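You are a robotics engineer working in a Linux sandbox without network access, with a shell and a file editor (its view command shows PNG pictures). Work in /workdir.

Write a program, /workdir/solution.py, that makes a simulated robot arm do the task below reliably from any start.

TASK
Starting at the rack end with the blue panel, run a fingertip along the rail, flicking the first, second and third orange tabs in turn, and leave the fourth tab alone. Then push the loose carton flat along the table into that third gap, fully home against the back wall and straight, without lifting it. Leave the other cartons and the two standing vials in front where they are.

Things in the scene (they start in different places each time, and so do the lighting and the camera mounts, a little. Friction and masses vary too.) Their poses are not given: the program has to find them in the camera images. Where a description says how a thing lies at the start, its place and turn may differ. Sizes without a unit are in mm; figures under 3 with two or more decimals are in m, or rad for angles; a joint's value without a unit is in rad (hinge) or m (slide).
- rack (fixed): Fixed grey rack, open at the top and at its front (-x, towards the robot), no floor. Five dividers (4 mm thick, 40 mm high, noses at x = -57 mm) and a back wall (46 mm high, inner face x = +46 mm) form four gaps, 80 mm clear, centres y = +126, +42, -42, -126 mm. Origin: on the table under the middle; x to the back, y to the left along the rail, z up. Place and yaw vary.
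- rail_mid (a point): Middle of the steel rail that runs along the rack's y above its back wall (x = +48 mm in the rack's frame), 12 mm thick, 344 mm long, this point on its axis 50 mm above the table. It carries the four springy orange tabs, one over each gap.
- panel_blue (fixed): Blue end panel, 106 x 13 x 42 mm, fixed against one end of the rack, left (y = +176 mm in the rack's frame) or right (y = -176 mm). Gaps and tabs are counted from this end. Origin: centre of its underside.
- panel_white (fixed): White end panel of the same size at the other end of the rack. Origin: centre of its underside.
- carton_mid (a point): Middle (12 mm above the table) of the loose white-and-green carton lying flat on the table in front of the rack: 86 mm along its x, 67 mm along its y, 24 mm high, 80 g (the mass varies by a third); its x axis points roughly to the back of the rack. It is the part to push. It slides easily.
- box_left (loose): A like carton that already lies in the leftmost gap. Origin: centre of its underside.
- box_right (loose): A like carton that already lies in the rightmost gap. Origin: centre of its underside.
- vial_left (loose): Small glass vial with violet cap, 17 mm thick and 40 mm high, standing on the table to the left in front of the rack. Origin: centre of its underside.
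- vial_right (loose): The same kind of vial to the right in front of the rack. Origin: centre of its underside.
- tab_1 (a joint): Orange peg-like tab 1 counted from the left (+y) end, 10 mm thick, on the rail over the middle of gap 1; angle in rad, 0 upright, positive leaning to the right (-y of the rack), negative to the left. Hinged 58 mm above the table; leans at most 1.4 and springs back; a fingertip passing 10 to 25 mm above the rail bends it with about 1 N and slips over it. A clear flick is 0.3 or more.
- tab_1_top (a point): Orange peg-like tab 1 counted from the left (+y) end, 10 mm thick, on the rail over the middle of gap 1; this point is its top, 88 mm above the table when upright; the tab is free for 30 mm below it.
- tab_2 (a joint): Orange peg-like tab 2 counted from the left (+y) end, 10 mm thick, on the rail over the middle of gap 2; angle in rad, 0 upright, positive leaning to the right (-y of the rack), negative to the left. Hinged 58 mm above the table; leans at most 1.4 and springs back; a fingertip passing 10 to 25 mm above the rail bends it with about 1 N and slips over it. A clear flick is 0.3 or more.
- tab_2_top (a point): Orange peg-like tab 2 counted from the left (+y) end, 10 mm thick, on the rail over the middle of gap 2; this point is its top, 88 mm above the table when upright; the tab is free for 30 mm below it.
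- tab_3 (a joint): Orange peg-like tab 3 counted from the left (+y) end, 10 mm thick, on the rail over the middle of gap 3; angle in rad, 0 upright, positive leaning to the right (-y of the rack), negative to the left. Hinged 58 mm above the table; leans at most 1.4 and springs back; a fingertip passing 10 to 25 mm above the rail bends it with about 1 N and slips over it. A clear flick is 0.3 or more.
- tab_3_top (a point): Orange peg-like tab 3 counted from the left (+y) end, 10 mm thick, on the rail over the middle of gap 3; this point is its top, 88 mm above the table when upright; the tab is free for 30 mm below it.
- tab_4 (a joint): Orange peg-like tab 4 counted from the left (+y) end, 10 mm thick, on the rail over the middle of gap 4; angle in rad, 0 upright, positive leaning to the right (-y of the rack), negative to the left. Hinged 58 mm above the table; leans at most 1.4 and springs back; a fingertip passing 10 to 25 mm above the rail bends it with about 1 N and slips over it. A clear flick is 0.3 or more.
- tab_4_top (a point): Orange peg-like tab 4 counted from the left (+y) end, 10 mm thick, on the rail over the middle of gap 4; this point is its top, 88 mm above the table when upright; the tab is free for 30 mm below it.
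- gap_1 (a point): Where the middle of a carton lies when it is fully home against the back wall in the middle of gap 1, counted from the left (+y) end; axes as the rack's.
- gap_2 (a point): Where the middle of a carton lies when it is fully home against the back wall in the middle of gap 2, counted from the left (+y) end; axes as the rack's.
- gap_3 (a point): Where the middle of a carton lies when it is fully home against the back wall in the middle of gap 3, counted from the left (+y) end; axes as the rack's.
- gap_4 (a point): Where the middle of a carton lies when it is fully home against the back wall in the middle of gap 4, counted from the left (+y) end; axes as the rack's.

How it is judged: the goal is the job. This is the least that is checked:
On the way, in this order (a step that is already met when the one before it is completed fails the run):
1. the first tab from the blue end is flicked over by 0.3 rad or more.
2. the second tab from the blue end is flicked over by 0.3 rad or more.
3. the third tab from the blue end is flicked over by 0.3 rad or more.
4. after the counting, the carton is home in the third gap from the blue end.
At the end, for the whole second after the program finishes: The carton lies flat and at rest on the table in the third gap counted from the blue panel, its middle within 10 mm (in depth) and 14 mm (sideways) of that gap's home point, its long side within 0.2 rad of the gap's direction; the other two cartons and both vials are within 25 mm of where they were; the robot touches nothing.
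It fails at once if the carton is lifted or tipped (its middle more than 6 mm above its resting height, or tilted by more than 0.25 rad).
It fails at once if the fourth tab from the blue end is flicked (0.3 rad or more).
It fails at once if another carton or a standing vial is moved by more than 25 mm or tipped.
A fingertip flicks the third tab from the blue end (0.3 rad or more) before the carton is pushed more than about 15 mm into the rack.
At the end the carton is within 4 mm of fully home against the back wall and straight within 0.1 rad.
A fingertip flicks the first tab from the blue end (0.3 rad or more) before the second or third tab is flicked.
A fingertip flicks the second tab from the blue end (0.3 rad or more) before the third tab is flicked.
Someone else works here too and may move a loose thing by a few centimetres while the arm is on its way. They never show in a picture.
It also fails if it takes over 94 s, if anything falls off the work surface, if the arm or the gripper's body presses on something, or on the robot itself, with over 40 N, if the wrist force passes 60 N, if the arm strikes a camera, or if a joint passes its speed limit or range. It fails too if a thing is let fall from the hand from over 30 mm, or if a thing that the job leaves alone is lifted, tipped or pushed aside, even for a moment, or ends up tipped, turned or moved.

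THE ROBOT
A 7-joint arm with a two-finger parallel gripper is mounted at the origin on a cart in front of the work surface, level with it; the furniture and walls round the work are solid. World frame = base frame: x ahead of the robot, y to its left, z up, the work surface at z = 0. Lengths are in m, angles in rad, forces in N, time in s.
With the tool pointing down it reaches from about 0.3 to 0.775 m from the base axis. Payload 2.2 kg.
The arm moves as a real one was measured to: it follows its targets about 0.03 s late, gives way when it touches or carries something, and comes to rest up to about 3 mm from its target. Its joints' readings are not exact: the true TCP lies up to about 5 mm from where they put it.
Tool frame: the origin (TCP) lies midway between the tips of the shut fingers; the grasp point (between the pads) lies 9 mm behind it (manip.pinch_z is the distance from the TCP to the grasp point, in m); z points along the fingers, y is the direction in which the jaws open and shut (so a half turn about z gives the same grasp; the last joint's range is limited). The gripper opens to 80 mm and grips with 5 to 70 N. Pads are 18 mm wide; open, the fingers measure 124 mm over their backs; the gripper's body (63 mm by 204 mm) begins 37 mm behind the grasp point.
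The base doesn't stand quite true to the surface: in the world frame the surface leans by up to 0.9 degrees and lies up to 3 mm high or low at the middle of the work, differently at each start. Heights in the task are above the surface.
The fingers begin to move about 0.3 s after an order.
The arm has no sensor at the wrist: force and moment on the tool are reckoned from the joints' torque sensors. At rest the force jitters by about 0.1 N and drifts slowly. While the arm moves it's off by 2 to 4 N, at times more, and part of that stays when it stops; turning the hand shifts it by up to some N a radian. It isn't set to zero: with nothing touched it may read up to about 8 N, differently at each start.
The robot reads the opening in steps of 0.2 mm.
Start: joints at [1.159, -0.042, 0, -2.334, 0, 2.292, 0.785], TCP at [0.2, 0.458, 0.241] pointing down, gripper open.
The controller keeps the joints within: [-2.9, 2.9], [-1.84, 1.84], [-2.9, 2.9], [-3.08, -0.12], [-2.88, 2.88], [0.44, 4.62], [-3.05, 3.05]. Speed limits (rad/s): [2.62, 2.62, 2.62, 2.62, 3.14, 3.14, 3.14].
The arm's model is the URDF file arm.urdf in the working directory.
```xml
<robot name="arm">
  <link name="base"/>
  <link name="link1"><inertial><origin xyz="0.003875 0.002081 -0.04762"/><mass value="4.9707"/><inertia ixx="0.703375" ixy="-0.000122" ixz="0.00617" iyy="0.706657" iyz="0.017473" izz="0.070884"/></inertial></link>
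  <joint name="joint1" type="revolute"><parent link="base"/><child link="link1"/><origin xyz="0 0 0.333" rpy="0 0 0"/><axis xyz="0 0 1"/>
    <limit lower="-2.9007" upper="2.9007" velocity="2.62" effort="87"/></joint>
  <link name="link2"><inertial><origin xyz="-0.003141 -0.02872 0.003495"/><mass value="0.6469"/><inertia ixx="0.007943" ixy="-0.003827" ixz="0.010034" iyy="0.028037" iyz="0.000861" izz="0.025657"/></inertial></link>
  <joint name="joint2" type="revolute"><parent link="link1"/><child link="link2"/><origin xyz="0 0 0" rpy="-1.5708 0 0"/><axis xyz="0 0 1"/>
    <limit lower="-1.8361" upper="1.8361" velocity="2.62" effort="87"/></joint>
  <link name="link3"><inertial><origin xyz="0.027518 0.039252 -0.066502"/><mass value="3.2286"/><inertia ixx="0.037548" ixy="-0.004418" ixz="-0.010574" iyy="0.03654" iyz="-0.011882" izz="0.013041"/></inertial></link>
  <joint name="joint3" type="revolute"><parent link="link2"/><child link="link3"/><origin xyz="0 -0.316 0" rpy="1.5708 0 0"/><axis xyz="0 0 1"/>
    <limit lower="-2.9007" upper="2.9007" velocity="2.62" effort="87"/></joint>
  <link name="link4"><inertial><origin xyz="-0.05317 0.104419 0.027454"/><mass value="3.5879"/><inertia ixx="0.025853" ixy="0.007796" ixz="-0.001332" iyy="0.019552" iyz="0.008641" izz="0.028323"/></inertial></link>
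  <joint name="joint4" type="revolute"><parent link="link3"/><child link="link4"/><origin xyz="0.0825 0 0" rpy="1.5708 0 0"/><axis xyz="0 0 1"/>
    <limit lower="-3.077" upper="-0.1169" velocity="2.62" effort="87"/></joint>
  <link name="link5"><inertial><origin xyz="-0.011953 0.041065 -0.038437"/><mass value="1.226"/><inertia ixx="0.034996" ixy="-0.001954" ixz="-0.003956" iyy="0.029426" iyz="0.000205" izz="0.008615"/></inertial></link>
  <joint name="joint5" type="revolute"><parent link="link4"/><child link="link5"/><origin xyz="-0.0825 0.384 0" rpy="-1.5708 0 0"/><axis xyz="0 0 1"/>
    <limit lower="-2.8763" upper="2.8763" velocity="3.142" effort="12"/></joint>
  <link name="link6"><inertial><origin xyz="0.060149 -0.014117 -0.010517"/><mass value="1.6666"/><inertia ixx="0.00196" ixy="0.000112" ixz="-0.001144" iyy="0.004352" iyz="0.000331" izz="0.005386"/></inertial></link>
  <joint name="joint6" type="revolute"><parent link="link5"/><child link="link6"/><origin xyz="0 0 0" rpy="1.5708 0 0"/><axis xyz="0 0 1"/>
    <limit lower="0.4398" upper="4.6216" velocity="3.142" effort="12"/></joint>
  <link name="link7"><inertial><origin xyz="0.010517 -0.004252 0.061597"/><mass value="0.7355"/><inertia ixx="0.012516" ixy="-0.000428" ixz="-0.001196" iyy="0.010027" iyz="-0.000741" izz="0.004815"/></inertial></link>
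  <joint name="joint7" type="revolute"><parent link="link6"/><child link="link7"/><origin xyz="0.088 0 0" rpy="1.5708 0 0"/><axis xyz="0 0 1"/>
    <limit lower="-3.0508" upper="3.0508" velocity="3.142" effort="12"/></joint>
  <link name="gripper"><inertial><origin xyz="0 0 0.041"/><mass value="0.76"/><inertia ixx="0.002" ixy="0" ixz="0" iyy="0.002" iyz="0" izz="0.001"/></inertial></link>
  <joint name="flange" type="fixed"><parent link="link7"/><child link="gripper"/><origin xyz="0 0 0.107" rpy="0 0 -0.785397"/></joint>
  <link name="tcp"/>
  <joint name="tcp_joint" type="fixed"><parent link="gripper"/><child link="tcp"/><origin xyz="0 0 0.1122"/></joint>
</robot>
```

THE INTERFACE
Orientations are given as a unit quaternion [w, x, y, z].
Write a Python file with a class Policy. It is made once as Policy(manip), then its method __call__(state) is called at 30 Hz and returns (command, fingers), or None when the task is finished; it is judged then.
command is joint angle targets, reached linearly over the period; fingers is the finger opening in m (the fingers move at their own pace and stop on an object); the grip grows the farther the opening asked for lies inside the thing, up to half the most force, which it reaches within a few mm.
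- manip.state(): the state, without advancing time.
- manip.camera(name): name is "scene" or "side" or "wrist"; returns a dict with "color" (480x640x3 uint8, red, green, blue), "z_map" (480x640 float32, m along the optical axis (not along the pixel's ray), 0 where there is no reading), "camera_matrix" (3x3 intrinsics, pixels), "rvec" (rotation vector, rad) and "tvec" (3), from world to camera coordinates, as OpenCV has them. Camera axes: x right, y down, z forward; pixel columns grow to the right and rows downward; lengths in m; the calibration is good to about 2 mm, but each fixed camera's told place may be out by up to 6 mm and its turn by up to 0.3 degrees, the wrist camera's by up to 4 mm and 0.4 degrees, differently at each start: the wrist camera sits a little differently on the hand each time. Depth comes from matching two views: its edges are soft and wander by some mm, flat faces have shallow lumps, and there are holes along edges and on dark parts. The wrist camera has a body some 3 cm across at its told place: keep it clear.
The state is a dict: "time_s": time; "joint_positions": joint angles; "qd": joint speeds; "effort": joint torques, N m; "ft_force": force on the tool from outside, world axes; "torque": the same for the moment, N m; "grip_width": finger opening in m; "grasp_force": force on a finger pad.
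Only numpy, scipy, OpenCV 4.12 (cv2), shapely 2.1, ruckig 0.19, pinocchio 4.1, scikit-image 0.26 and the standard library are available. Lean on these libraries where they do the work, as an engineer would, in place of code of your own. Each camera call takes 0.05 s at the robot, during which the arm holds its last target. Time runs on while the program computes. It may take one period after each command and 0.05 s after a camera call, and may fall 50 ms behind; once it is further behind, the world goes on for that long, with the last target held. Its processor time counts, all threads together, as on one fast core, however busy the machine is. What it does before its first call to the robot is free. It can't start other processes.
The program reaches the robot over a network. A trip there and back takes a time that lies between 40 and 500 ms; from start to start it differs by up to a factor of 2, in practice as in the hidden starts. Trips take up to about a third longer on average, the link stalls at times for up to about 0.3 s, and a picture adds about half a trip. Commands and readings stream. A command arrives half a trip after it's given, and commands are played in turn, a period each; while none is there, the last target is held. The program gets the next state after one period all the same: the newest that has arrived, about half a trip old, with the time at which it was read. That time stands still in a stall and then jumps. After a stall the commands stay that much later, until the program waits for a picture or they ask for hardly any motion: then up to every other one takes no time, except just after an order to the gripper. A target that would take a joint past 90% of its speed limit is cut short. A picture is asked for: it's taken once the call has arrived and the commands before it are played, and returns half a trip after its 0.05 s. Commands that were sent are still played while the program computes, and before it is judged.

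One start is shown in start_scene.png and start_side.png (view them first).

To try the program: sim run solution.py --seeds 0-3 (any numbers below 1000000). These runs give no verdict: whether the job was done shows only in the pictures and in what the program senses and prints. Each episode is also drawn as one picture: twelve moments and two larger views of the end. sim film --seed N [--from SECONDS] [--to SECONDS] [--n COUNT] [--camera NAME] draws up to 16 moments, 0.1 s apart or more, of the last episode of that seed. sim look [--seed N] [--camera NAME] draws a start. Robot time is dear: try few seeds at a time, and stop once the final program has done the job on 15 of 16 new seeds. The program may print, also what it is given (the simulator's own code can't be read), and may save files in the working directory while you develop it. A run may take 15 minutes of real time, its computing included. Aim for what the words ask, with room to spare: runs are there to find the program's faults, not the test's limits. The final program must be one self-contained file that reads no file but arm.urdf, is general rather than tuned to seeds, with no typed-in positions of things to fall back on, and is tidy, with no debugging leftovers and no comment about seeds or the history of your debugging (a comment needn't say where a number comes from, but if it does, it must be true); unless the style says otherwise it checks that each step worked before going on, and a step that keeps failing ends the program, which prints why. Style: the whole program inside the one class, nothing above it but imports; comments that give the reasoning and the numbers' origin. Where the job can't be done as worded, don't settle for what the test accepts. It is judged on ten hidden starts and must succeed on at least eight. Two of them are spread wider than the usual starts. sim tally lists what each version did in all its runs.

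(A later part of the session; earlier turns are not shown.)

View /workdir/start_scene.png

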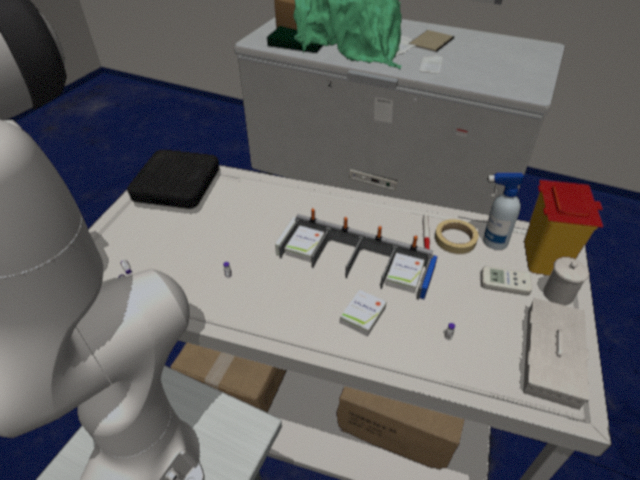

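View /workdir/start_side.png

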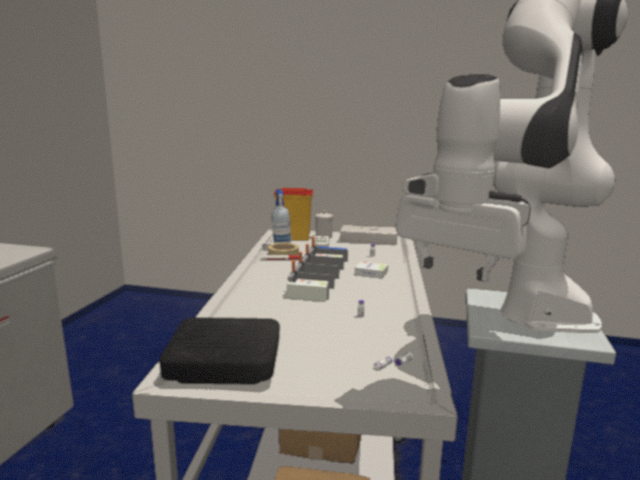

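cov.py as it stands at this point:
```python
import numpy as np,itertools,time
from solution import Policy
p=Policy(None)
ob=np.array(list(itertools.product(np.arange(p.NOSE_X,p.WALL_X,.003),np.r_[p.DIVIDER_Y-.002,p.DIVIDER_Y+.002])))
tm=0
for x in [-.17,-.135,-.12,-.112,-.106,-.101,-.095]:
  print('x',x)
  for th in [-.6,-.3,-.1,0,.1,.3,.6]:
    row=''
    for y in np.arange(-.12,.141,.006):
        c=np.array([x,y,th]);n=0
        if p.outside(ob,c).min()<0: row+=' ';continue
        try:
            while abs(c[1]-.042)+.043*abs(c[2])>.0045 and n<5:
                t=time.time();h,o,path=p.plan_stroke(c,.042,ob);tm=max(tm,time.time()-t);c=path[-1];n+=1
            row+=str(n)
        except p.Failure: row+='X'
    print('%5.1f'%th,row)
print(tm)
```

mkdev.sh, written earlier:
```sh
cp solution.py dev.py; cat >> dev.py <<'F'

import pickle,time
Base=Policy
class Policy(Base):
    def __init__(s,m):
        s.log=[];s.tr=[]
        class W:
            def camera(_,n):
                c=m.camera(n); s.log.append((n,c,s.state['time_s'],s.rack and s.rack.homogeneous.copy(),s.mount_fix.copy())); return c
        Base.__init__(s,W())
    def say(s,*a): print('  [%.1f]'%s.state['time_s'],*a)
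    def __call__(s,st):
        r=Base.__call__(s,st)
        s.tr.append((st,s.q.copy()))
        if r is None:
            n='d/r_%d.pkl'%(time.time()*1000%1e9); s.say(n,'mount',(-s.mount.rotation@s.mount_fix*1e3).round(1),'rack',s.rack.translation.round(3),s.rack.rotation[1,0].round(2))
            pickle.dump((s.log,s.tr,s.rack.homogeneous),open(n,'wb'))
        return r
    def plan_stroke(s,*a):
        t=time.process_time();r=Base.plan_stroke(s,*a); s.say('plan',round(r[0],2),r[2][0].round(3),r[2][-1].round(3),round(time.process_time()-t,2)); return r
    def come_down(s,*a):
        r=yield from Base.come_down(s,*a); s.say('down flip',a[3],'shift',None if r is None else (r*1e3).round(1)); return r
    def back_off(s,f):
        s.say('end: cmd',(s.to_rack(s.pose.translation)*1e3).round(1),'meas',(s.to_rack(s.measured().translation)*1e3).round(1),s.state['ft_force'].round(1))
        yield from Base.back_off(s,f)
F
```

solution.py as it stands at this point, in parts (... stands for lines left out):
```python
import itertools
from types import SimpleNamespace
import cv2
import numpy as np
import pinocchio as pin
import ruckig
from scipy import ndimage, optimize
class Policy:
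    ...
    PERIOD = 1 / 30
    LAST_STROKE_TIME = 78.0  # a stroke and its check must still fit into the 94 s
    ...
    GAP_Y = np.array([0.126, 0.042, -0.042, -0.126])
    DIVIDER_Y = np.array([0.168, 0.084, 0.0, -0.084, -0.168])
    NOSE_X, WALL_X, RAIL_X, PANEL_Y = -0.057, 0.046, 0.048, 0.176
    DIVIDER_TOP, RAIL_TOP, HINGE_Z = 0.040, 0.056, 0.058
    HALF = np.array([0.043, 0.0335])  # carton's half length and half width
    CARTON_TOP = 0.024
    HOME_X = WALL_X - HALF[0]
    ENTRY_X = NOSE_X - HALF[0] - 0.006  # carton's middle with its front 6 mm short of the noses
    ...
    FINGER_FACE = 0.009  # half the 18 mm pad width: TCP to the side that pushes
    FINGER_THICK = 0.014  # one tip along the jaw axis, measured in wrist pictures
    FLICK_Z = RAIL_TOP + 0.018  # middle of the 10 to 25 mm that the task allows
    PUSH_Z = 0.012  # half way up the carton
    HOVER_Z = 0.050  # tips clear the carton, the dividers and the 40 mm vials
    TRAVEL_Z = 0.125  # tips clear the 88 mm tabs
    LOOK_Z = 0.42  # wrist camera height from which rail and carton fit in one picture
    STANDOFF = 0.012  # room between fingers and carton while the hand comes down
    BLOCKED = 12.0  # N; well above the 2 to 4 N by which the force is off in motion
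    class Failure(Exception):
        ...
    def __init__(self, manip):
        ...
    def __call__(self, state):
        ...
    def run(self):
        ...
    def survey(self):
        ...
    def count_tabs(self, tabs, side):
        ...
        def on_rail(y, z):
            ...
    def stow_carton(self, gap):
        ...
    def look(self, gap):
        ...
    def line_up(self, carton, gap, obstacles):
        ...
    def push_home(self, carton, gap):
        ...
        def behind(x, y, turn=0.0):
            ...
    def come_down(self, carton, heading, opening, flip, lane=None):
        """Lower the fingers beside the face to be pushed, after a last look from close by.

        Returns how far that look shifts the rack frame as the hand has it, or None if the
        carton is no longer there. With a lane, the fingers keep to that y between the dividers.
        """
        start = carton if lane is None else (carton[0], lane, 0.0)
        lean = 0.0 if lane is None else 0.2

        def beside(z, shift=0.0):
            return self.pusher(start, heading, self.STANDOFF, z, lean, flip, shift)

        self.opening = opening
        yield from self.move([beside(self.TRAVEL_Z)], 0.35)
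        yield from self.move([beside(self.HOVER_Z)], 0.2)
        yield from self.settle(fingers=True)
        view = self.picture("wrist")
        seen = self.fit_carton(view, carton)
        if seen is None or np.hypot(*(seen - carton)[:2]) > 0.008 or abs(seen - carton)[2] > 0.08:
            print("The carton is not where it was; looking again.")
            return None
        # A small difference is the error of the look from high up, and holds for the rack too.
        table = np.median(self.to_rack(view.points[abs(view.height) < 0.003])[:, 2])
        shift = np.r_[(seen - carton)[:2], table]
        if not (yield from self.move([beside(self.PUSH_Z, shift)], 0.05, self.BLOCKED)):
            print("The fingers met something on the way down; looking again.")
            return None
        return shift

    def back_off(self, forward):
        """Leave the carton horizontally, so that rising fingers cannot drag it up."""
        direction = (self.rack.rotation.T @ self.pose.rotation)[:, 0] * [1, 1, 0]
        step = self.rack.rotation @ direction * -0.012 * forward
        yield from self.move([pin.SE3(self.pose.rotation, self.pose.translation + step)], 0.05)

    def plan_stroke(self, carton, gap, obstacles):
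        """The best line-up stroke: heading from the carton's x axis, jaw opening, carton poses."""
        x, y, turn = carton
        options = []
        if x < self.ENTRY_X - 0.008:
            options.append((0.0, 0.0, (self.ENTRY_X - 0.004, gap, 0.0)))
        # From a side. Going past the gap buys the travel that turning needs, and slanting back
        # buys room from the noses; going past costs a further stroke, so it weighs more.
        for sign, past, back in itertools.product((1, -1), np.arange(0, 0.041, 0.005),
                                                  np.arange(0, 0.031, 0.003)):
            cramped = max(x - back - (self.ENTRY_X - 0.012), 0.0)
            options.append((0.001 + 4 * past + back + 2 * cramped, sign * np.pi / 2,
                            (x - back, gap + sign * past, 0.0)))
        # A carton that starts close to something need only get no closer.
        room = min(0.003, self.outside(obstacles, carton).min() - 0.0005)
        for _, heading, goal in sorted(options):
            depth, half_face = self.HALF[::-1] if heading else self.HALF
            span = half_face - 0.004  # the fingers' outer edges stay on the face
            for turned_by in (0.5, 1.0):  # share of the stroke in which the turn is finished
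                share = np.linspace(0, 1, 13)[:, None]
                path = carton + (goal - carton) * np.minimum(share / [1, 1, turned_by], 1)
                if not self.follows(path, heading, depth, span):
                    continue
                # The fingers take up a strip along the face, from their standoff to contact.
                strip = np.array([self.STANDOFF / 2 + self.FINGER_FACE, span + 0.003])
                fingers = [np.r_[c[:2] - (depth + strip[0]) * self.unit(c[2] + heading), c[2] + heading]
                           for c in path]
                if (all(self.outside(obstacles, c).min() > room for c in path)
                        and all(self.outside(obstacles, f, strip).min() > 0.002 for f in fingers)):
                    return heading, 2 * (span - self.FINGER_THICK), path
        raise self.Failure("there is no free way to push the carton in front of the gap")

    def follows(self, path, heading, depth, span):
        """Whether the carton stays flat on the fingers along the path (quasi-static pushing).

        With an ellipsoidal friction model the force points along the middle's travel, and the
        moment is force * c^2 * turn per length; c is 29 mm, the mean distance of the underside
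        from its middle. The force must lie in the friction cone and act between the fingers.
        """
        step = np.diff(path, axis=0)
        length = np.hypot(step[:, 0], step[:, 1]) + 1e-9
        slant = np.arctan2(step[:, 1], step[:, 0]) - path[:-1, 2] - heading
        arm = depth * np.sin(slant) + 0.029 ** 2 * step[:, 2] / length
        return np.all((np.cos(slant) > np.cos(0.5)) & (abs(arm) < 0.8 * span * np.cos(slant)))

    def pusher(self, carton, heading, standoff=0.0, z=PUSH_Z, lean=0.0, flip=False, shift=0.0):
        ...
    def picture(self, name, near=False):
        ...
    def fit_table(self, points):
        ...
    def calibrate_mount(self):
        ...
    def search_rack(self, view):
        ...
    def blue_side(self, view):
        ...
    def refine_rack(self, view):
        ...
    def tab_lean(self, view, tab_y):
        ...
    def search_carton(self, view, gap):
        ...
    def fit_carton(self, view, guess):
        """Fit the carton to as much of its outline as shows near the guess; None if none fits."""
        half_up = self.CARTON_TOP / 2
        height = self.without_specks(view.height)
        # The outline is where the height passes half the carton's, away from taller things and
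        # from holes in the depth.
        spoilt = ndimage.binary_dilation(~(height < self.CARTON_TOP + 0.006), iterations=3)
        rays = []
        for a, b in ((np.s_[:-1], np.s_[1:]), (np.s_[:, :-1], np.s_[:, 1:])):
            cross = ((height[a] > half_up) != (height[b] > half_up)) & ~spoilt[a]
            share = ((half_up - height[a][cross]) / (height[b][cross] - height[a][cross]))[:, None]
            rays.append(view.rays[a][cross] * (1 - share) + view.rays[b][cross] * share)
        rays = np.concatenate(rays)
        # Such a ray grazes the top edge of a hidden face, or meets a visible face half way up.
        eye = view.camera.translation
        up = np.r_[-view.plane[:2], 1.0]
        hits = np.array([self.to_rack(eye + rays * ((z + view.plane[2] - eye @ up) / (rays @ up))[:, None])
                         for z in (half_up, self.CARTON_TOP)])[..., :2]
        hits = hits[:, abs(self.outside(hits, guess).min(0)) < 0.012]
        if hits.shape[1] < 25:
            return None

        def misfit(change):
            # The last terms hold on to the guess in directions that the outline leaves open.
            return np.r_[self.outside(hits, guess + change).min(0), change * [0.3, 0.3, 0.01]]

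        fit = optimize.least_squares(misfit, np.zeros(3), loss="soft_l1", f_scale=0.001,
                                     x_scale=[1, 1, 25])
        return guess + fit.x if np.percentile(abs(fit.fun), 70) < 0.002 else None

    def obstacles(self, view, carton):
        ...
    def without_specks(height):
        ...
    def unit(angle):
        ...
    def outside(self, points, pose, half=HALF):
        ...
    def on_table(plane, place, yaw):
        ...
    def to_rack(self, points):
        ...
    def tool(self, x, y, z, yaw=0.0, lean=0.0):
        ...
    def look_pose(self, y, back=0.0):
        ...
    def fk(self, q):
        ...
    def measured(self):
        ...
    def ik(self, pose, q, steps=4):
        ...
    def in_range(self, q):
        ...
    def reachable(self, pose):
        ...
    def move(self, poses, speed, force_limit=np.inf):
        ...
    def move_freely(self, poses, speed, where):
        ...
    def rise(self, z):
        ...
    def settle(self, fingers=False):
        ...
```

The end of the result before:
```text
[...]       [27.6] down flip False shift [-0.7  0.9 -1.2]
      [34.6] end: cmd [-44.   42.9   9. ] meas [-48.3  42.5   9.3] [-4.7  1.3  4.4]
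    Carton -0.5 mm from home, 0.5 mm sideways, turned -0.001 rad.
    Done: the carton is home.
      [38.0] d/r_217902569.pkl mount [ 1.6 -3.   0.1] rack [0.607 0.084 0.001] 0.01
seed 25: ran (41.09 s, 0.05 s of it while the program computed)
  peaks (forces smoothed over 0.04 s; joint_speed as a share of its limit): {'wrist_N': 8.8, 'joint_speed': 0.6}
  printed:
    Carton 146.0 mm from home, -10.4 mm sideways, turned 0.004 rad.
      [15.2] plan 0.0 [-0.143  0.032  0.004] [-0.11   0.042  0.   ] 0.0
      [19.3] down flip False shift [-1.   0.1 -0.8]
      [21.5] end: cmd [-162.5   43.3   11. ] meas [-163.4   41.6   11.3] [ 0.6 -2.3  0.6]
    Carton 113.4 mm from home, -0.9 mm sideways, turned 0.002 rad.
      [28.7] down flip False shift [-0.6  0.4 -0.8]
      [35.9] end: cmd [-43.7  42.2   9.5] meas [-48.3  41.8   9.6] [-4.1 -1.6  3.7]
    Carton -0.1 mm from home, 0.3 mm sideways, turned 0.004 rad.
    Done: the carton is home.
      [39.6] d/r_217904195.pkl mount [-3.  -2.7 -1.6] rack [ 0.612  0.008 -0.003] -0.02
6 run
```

```bash
cd /workdir; python - <<'E'
s=open('solution.py').read()
a=s.index("    def plan_stroke(");b=s.index("    def follows(")
s=s[:a]+'''    def plan_stroke(self, carton, gap, obstacles):
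        """The best line-up stroke: heading from the carton's x axis, jaw opening, carton poses.

        Every stroke ends with the carton straight. One that misses the gap's line buys the
        travel that turning needs, at the price of a further stroke; one that slants back buys
        room from the noses.
        """
        x, y, _ = carton
        options = []
        if x < self.ENTRY_X - 0.008:  # from behind, if there is a run-up
            options.append((0.0, 0.0, (self.ENTRY_X - 0.004, gap, 0.0)))
        for goal_y, back in itertools.product([gap, *(y + np.arange(-0.06, 0.061, 0.008))],
                                              np.arange(-0.012, 0.04, 0.004)):
            cramped = max(x - back - (self.ENTRY_X - 0.012), 0.0)
            cost = 0.001 + abs(back) + 2 * cramped + 0.2 * (goal_y != gap) + 0.2 * abs(goal_y - gap)
            options.append((cost, np.copysign(np.pi / 2, goal_y - y), (x - back, goal_y, 0.0)))
        # A carton that starts close to something need only get no closer.
        room = min(0.003, self.outside(obstacles, carton).min() - 0.0005)
        share = np.linspace(0, 1, 13)[:, None]
        for _, heading, goal in sorted(options):
            depth, half_face = self.HALF[::-1] if heading else self.HALF
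            span = half_face - 0.004  # the fingers' outer edges stay on the face
            # The fingers take up a strip along the face, from their standoff to contact.
            strip = np.array([self.STANDOFF / 2 + self.FINGER_FACE, span + 0.002])
            # Turn early, throughout, or only once clear of the noses.
            for turned in (np.minimum(2 * share, 1), share, np.maximum(2 * share - 1, 0)):
                path = carton + (goal - carton) * np.hstack([share, share, turned])
                fingers = (np.r_[c[:2] - (depth + strip[0]) * self.unit(c[2] + heading), c[2] + heading]
                           for c in path)
                if (self.follows(path, heading, depth, span)
                        and all(self.outside(obstacles, c).min() > room for c in path)
                        and all(self.outside(obstacles, f, strip).min() > 0.002 for f in fingers)):
                    return heading, 2 * (span - self.FINGER_THICK), path
        raise self.Failure("there is no free way to push the carton in front of the gap")

'''+s[b:]
open('solution.py','w').write(s)
E
python cov.py
cat > chk.py <<'E'
import pickle,glob,sys,numpy as np,pinocchio as pin,cv2
from scipy import ndimage
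from solution import Policy
class M:
    def camera(s,n): return s.c
for f in sorted(glob.glob('d/r_*'))[-int(sys.argv[1]):]:
    L,tr,R=pickle.load(open(f,'rb'));m=M();p=Policy(m);p.rack=pin.SE3(R);print(f)
    looks=[l for l in L[3:] if (pin.SE3(cv2.Rodrigues(np.array(l[1]['rvec']))[0],np.ravel(l[1]['tvec'])).inverse().translation[2]>.35)]
    for l in [L[0]]+looks:
        m.c=l[1];p.mount_fix=L[-1][4];v=p.picture(l[0]);P=p.to_rack(v.points)
        h,s_,_=cv2.split(cv2.cvtColor(v.colour,cv2.COLOR_RGB2HSV))
        lab,n=ndimage.label((h>122)&(h<145)&(s_>100)&(v.height>.025)&(v.height<.05)&(P[...,0]<-.03))
        vi=[(np.nanmedian(P[lab==k],0)[:2]*1e3).round().tolist() for k in range(1,n+1) if (lab==k).sum()>(1 if l[0]=='scene' else 20)]
        out=[]
        if l[0]=='wrist':
            c=p.search_carton(v,.042); c=p.search_carton(v,-.042) if c is None else c
            out=[c]+[p.fit_carton(v,np.array([0,y,0])) for y in (.126,-.126)]
        print('  %.1f'%l[2],[None if c is None else (c*[1e3,1e3,100]).round().tolist() for c in out],vi)
E
python chk.py 8
```

```text
x -0.17
 -0.6 22222222111111111111111122222211111111111111
 -0.3 11111111111111111111111111111111111111111111
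 -0.1 11111111111111111111111111101111111111111111
  0.0 11111111111111111111111111101111111111111111
  0.1 11111111111111111111111111101111111111111111
  0.3 11111111111111111111111111111111111111111111
  0.6 11111111111111111111111112222221111111111111
x -0.135
 -0.6 22222222111111111111111122222221111111111111
 -0.3 11111111111111111111111111221111111111111111
 -0.1 11111111111111111111111111101111111111111111
  0.0 11111111111111111111111111101111111111111111
  0.1 11111111111111111111111111101111111111111111
  0.3 11111111111111111111111111122111111111111111
  0.6 11111111111111111111111122222221111111111111
x -0.12
 -0.6 22222222111111111111111122222222111111111122
 -0.3 11111111111111111111111111222111111111111111
 -0.1 11111111111111111111111111101111111111111111
  0.0 11111111111111111111111111101111111111111111
  0.1 11111111111111111111111111101111111111111111
  0.3 11111111111111111111111111222111111111111111
  0.6 11111111122221111111111222222221111111111111
x -0.112
 -0.6 XXXXX22222222XXXXXX11111222XXXXXX21111111XXX
 -0.3 11111111111111111111111111222111111111112221
 -0.1 11111111111111111111111111101111111111111111
  0.0 11111111111111111111111111101111111111111111
  0.1 11111111111111111111111111101111111111111111
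  0.3 21111111111122211111111111222111111111111111
  0.6 11111112XXXXXX11111112XXXXXX22211111XXXXXX22
x -0.106
 -0.6 XXXXX   22222XXXXXX   22222XXXXXX   11111XXX
 -0.3 XX1  111111111XXX  111111122XXX  111111222XX
 -0.1 11111111111111111111111111101111111111211111
  0.0 11111111111111111111111111101111111111111111
  0.1 11211111111111112111111111101111111111111111
  0.3 22111111  XXX222111111  XXX221111111  XXX111
  0.6 11112   XXXXXX11111   XXXXXX22222   XXXXXX22
x -0.101
 -0.6 XXXX     222XXXXXX     222XXXXXX     111XXXX
 -0.3 XXX    11112XXXXX    11122XXXXX    11112XXXX
 -0.1 X     11111111X     11111120X     1111222XX 
  0.0 11111111111111111111111111101111111111111111
  0.1 2221111     XX2221111     X02111111     X111
  0.3 X21111    XXXXX21111    XXXXX22111    XXXXX2
  0.6 X122     XXXXXX111     XXXXXX222     XXXXXX2
x -0.095
 -0.6 XXXX      2XXXXXXX      2XXXXXXX      1XXXXX
 -0.3 XX         XXXXX         XXXXX         XXXXX
 -0.1 X            XX            0X            XX 
  0.0 X           XXX           X0X           XXX 
  0.1             XX            X0            XX  
  0.3 XX         XXXXX         XXXXX         XXXXX
  0.6 XX2      XXXXXXX1      XXXXXXX2      XXXXXXX
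0.14800214767456055
d/r_217706046.pkl
  0.0 [] [[-118.0, 248.0], [-115.0, -257.0]]
  2.6 [[-133.0, -37.0, 17.0], [1.0, 128.0, 1.0], [2.0, -127.0, -4.0]] []
  14.7 [[-133.0, -37.0, 17.0], [0.0, 127.0, -1.0], None] [[-123.0, 247.0]]
  26.8 [[-133.0, 42.0, 0.0], [0.0, 128.0, -0.0], [2.0, -126.0, -6.0]] [[-123.0, 247.0]]
  42.0 [[5.0, 43.0, 0.0], [0.0, 127.0, -1.0], None] [[-122.0, 247.0]]
d/r_217706184.pkl
  0.0 [] [[-124.0, 256.0], [-145.0, -250.0]]
  2.8 [[-133.0, 28.0, -0.0], [2.0, 126.0, 5.0], None] []
  15.1 [[-133.0, 29.0, 0.0], [2.0, 128.0, 3.0], [3.0, -116.0, 0.0]] [[-128.0, 247.0]]
  25.7 [[-133.0, 43.0, 1.0], [2.0, 128.0, 3.0], [2.0, -115.0, 2.0]] [[-128.0, 247.0]]
  41.5 [[5.0, 43.0, -1.0], [2.0, 128.0, 3.0], [2.0, -116.0, 1.0]] [[-128.0, 248.0]]
d/r_217863094.pkl
  0.0 [] [[-74.0, 387.0], [-132.0, 262.0], [-153.0, -240.0]]
  2.5 [[-138.0, -12.0, -11.0], [-3.0, 125.0, 2.0], None] [[-147.0, -236.0]]
  14.5 [[-138.0, -11.0, -10.0], [-3.0, 116.0, 0.0], [-2.0, -125.0, -0.0]] [[-147.0, -239.0]]
  25.2 [[-138.0, -44.0, -0.0], [-3.0, 116.0, -2.0], [-2.0, -126.0, -0.0]] [[-148.0, -239.0]]
  40.2 [[3.0, -43.0, 1.0], [-3.0, 116.0, -1.0], None] [[-148.0, -238.0]]
d/r_217863750.pkl
  0.0 [] [[-119.0, 242.0], [-155.0, -271.0]]
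  2.4 [[-137.0, 8.0, 9.0], [-2.0, 125.0, 2.0], [-2.0, -117.0, 0.0]] []
  14.3 [[-138.0, 10.0, 9.0], None, [-3.0, -127.0, 0.0]] [[-153.0, -263.0]]
  25.5 [[-138.0, -43.0, 1.0], None, [-3.0, -128.0, -0.0]] [[-154.0, -263.0]]
  40.8 [[3.0, -42.0, 1.0], None, [-3.0, -127.0, -1.0]] [[-153.0, -263.0]]
d/r_217864878.pkl
  0.0 [] [[-153.0, 267.0], [-117.0, -236.0]]
  2.5 [[-138.0, 6.0, 19.0], [-1.0, 125.0, 1.0], None] [[-113.0, -233.0]]
  14.7 [[-138.0, 7.0, 20.0], [-2.0, 126.0, -1.0], [-1.0, -116.0, 1.0]] [[-159.0, 259.0]]
  25.8 [[-139.0, 43.0, 0.0], [-2.0, 127.0, 1.0], [-1.0, -116.0, 1.0]] [[-159.0, 259.0]]
  41.0 [[3.0, 41.0, -0.0], [-2.0, 126.0, 0.0], None] [[-159.0, 259.0]]
d/r_217865562.pkl
  0.0 [] [[-133.0, 263.0], [-139.0, -248.0]]
  2.5 [[-142.0, -79.0, 8.0], [-2.0, 125.0, -1.0], [-3.0, -123.0, 1.0]] []
  14.9 [[-143.0, -78.0, 7.0], [-2.0, 126.0, -0.0], [-3.0, -128.0, 0.0]] [[-126.0, -246.0]]
  25.9 [[-143.0, -42.0, 1.0], None, [-3.0, -127.0, -1.0]] [[-126.0, -246.0]]
  41.3 [[3.0, -41.0, 1.0], [-2.0, 125.0, -0.0], [-3.0, -127.0, -0.0]] [[-126.0, -245.0]]
d/r_217902569.pkl
  0.0 [] [[-114.0, 262.0], [-134.0, -230.0]]
  2.3 [[-140.0, 38.0, -20.0], [-3.0, 125.0, 1.0], None] [[-132.0, -229.0]]
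  14.4 [[-140.0, 39.0, -19.0], [-2.0, 127.0, -0.0], [-3.0, -116.0, 1.0]] [[-117.0, 256.0]]
  23.6 [[-110.0, 42.0, 0.0], [-3.0, 128.0, -1.0], [-3.0, -116.0, 1.0]] [[-117.0, 256.0]]
  37.7 [[3.0, 43.0, -0.0], [-3.0, 128.0, -2.0], [-3.0, -117.0, 3.0]] [[-116.0, 256.0]]
d/r_217904195.pkl
  0.0 [] [[-118.0, 252.0], [-144.0, -271.0]]
  2.6 [[-143.0, 30.0, 1.0], None, [-0.0, -128.0, -2.0]] []
  15.2 [[-143.0, 31.0, 0.0], None, [-1.0, -115.0, 3.0]] [[-122.0, 253.0]]
  24.6 [[-110.0, 41.0, 0.0], None, [-1.0, -116.0, 4.0]] [[-122.0, 253.0]]
  39.3 [[3.0, 42.0, 0.0], None, [-0.0, -116.0, 1.0]] [[-122.0, 253.0]]
```

```bash
cd /workdir; python - <<'E'
s=open('solution.py').read()
def R(a,b):
    global s
    assert s.count(a)==1,a
    s=s.replace(a,b)
R("""        if not (yield from self.move([beside(self.PUSH_Z, shift)], 0.05, self.BLOCKED)):
""","""        landing = beside(self.PUSH_Z, shift)
        if not self.free_below(view, landing):
            print("Something lies under the fingers; looking again.")
            return None
        if not (yield from self.move([landing], 0.05, self.BLOCKED)):
""")
R("""        return guess + fit.x if np.percentile(abs(fit.fun), 70) < 0.002 else None
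""","""        carton = guess + fit.x
        # A carton shifted along its visible edges fits them too, but leaves bare table showing.
        within = self.outside(self.to_rack(view.points)[..., :2], carton) < -0.004
        bare = np.sum(within & (height < half_up)) > 0.03 * within.sum()
        return None if bare or np.percentile(abs(fit.fun), 70) > 0.002 else carton

    def free_below(self, view, landing):
        \"\"\"Whether the place where the fingertips are to come down shows empty.\"\"\"
        # The hovering fingers and their soft edges are left out.
        hand = ndimage.binary_dilation(view.height > self.HOVER_Z - 0.006, iterations=4)
        points = view.points[(view.height > self.PUSH_Z + 0.004) & ~hand]
        x, y, _ = abs((points - landing.translation) @ landing.rotation).T
        under = (x < self.FINGER_FACE + 0.002) & (y < self.opening / 2 + self.FINGER_THICK + 0.001)
        return under.sum() < 20
""")
open('solution.py','w').write(s)
E
sh mkdev.sh
cp dev.py f1.py; cat >> f1.py <<'E'
B2=Policy
class Policy(B2):
    # forced flip, a stale look in each of three directions, a first pass too high over tab 1
    n=0;k=0
    def reachable(s,p): return False
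    def tool(s,x,y,z,*a,**k):
        if z==s.FLICK_Z and s.k==0: z=.095
        return B2.tool(s,x,y,z,*a,**k)
    def tab_lean(s,v,y):
        s.k+=1; r=B2.tab_lean(s,v,y); s.say('lean',r); return r
    def look(s,gap):
        c,o=yield from B2.look(s,gap); s.n+=1
        if s.n==1: c=c+[0,-.025*np.sign(c[1]-gap),0]
        if s.n==3: c=c+[.025,0,0]
        if s.n==4: c=c+[-.025,0,0]
        return c,o
E
cp dev.py f2.py; cat >> f2.py <<'E'
B2=Policy
class Policy(B2):
    # line up 12 mm off and ram the nose; later stop 20 mm short of home
    n=0
    def stow_carton(s,gap):
        g=gap+.013
        c,o=yield from s.look(gap); yield from s.line_up(c,g,o)
        c,o=yield from s.look(gap); yield from s.push_home(c,g)
        yield from B2.stow_carton(s,gap)
    def push_home(s,c,g):
        s.n+=1
        if s.n==2: s.HOME_X=-.025
        yield from B2.push_home(s,c,g); s.HOME_X=B2.HOME_X
E
sim run f1.py --seeds 22-23 | grep -v -e 'bent by'; sim run f2.py --seeds 20-21 | grep -v -e 'bent by'
```

```text
seed 22: ran (22.66 s)
  peaks (forces smoothed over 0.04 s; joint_speed as a share of its limit): {'wrist_N': 2.9, 'joint_speed': 0.62}
  printed:
      [6.4] lean -0.01291827246455629
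      [10.7] lean 1.0837123632603554
      [12.7] lean 0.9455658285193904
      [14.8] lean 0.9538551772459616
    Carton 145.8 mm from home, -10.6 mm sideways, turned 0.073 rad.
      [18.6] plan 0.0 [-0.143 -0.053  0.073] [-0.11  -0.042  0.   ] 0.0
    Stopped: the motion is beyond the arm's reach.
      [21.2] d/r_218057474.pkl mount [-2.9  0.   0. ] rack [ 0.639  0.085 -0.005] 0.05
seed 23: ran (22.24 s)
  peaks (forces smoothed over 0.04 s; joint_speed as a share of its limit): {'wrist_N': 2.85, 'joint_speed': 0.59}
  printed:
      [6.4] lean -0.15874713420022507
      [10.4] lean -1.093494785393348
      [12.5] lean -0.9575069767127743
      [14.5] lean -0.9423737885394744
    Carton 141.2 mm from home, -9.7 mm sideways, turned 0.197 rad.
      [18.3] plan 0.0 [-0.138  0.032  0.197] [-0.11   0.042  0.   ] 0.0
    Stopped: the motion is beyond the arm's reach.
      [20.8] d/r_218056767.pkl mount [-1.6 -0.2 -4.5] rack [ 0.566 -0.074 -0.001] -0.09
seed 22 drawn, picture: /workdir/pics/film_20_22.png
seed 23 drawn, picture: /workdir/pics/film_20_23.png
2 run
seed 20: ran (76.56 s, 0.06 s of it while the program computed)
  peaks (forces smoothed over 0.04 s; joint_speed as a share of its limit): {'wrist_N': 25.82, 'joint_speed': 0.61}
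  printed:
      [14.2] plan -1.57 [-0.138  0.009  0.087] [-0.138 -0.029  0.   ] 0.0
      [18.9] down flip False shift [ 1.5  0.5 -1.2]
      [21.0] end: cmd [-136.9   13.5   11.6] meas [-136.2   14.1   10.5] [  7.2 -10.1   1.2]
      [29.1] down flip False shift [ 0.9  1.6 -2.2]
    The carton is blocked on its way in.
      [32.0] end: cmd [-138.5  -27.4    9.8] meas [-150.   -28.1   10.2] [-3.6 -5.   8.7]
    Carton 106.1 mm from home, 12.8 mm sideways, turned 0.031 rad.
      [35.2] plan -1.57 [-0.103 -0.029  0.031] [-0.107 -0.042  0.   ] 0.0
      [39.9] down flip False shift [ 1.8  0.7 -1. ]
      [41.6] end: cmd [-105.9    1.4   11.9] meas [-105.1    1.    10.8] [  6.9 -10.4   1.7]
    Carton 108.8 mm from home, -0.4 mm sideways, turned -0.001 rad.
      [49.4] down flip False shift [ 0.9  1.6 -2. ]
      [56.5] end: cmd [-65.9 -40.8   8.2] meas [-66.9 -41.7   8.6] [ 7.2 -2.3  1.7]
    Carton 20.3 mm from home, -0.7 mm sideways, turned 0.008 rad.
    The carton is not where it was; looking again.
      [62.0] down flip False shift None
    Carton 20.3 mm from home, -0.6 mm sideways, turned 0.008 rad.
      [68.4] down flip False shift [ 2.2  0.8 -0.9]
      [71.5] end: cmd [-41.5 -41.2   9.3] meas [-45.3 -41.9   9.6] [ 2.8 -3.6  3.5]
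    Carton -0.4 mm from home, -1.0 mm sideways, turned 0.009 rad.
    Done: the carton is home.
      [75.0] d/r_218127890.pkl mount [-0.5 -0.2 -2.8] rack [ 0.564  0.031 -0.003] 0.01
seed 21: ran (83.37 s)
  peaks (forces smoothed over 0.04 s; joint_speed as a share of its limit): {'wrist_N': 18.3, 'joint_speed': 0.58}
  printed:
      [14.5] plan -1.57 [-0.138 -0.011 -0.101] [-0.138 -0.029  0.   ] 0.0
      [19.2] down flip False shift [-0.2  1.5  0.5]
      [21.0] end: cmd [-138.2   14.5   13.5] meas [-137.4   15.1   12.3] [-4.3 -1.6 -0.5]
      [28.9] down flip False shift [-0.1  2.5 -1.1]
    The carton is blocked on its way in.
      [31.6] end: cmd [-142.3  -26.5   10.9] meas [-151.9  -27.1   11.3] [-13.2  -0.2   5.9]
    Carton 103.5 mm from home, 12.3 mm sideways, turned 0.009 rad.
      [34.6] plan -1.57 [-0.1   -0.03   0.009] [-0.104 -0.042  0.   ] 0.0
      [39.2] down flip False shift [0.4 1.6 0.5]
      [40.2] end: cmd [-104.     2.4   12.5] meas [-101.    13.7   12.1] [ 0.2 10.8  0.5]
    Carton 103.4 mm from home, 10.8 mm sideways, turned 0.008 rad.
      [44.1] plan -1.57 [-0.1   -0.031  0.008] [-0.104 -0.042  0.   ] 0.0
      [48.7] down flip False shift [0.4 2.4 0.2]
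      [49.6] end: cmd [-103.9    3.2   12.2] meas [-101.    14.2   11.9] [ 0.3 11.4  0.3]
    Carton 103.3 mm from home, 10.9 mm sideways, turned 0.005 rad.
      [53.5] plan -1.57 [-0.1   -0.031  0.005] [-0.104 -0.042  0.   ] 0.0
      [58.1] down flip False shift [0.1 2.3 0.2]
      [59.0] end: cmd [-104.     3.3   12.2] meas [-101.    14.4   11.9] [-1.6 11.1  0.5]
    Carton 103.4 mm from home, 10.8 mm sideways, turned 0.008 rad.
      [62.9] plan -1.57 [-0.1   -0.031  0.008] [-0.104 -0.042  0.   ] 0.0
      [67.5] down flip False shift [0.2 2.6 0.2]
      [68.3] end: cmd [-104.     3.5   12.2] meas [-101.1   14.4   11.9] [-0.4 11.1  1.7]
    Carton 103.4 mm from home, 10.8 mm sideways, turned 0.009 rad.
      [72.2] plan -1.57 [-0.1   -0.031  0.009] [-0.104 -0.042  0.   ] 0.0
      [76.9] down flip False shift [0.2 2.5 0.2]
      [77.8] end: cmd [-104.1    3.4   12.2] meas [-101.2   14.3   11.9] [-0.4 11.8  1.5]
    Carton 103.5 mm from home, 10.7 mm sideways, turned 0.013 rad.
    Stopped: no time is left for another push.
      [81.9] d/r_218131537.pkl mount [-0.  -0.6 -1.6] rack [ 0.571 -0.058 -0.002] -0.09
seed 20 drawn, picture: /workdir/pics/film_22_20.png
seed 21 drawn, picture: /workdir/pics/film_22_21.png
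2 run
```

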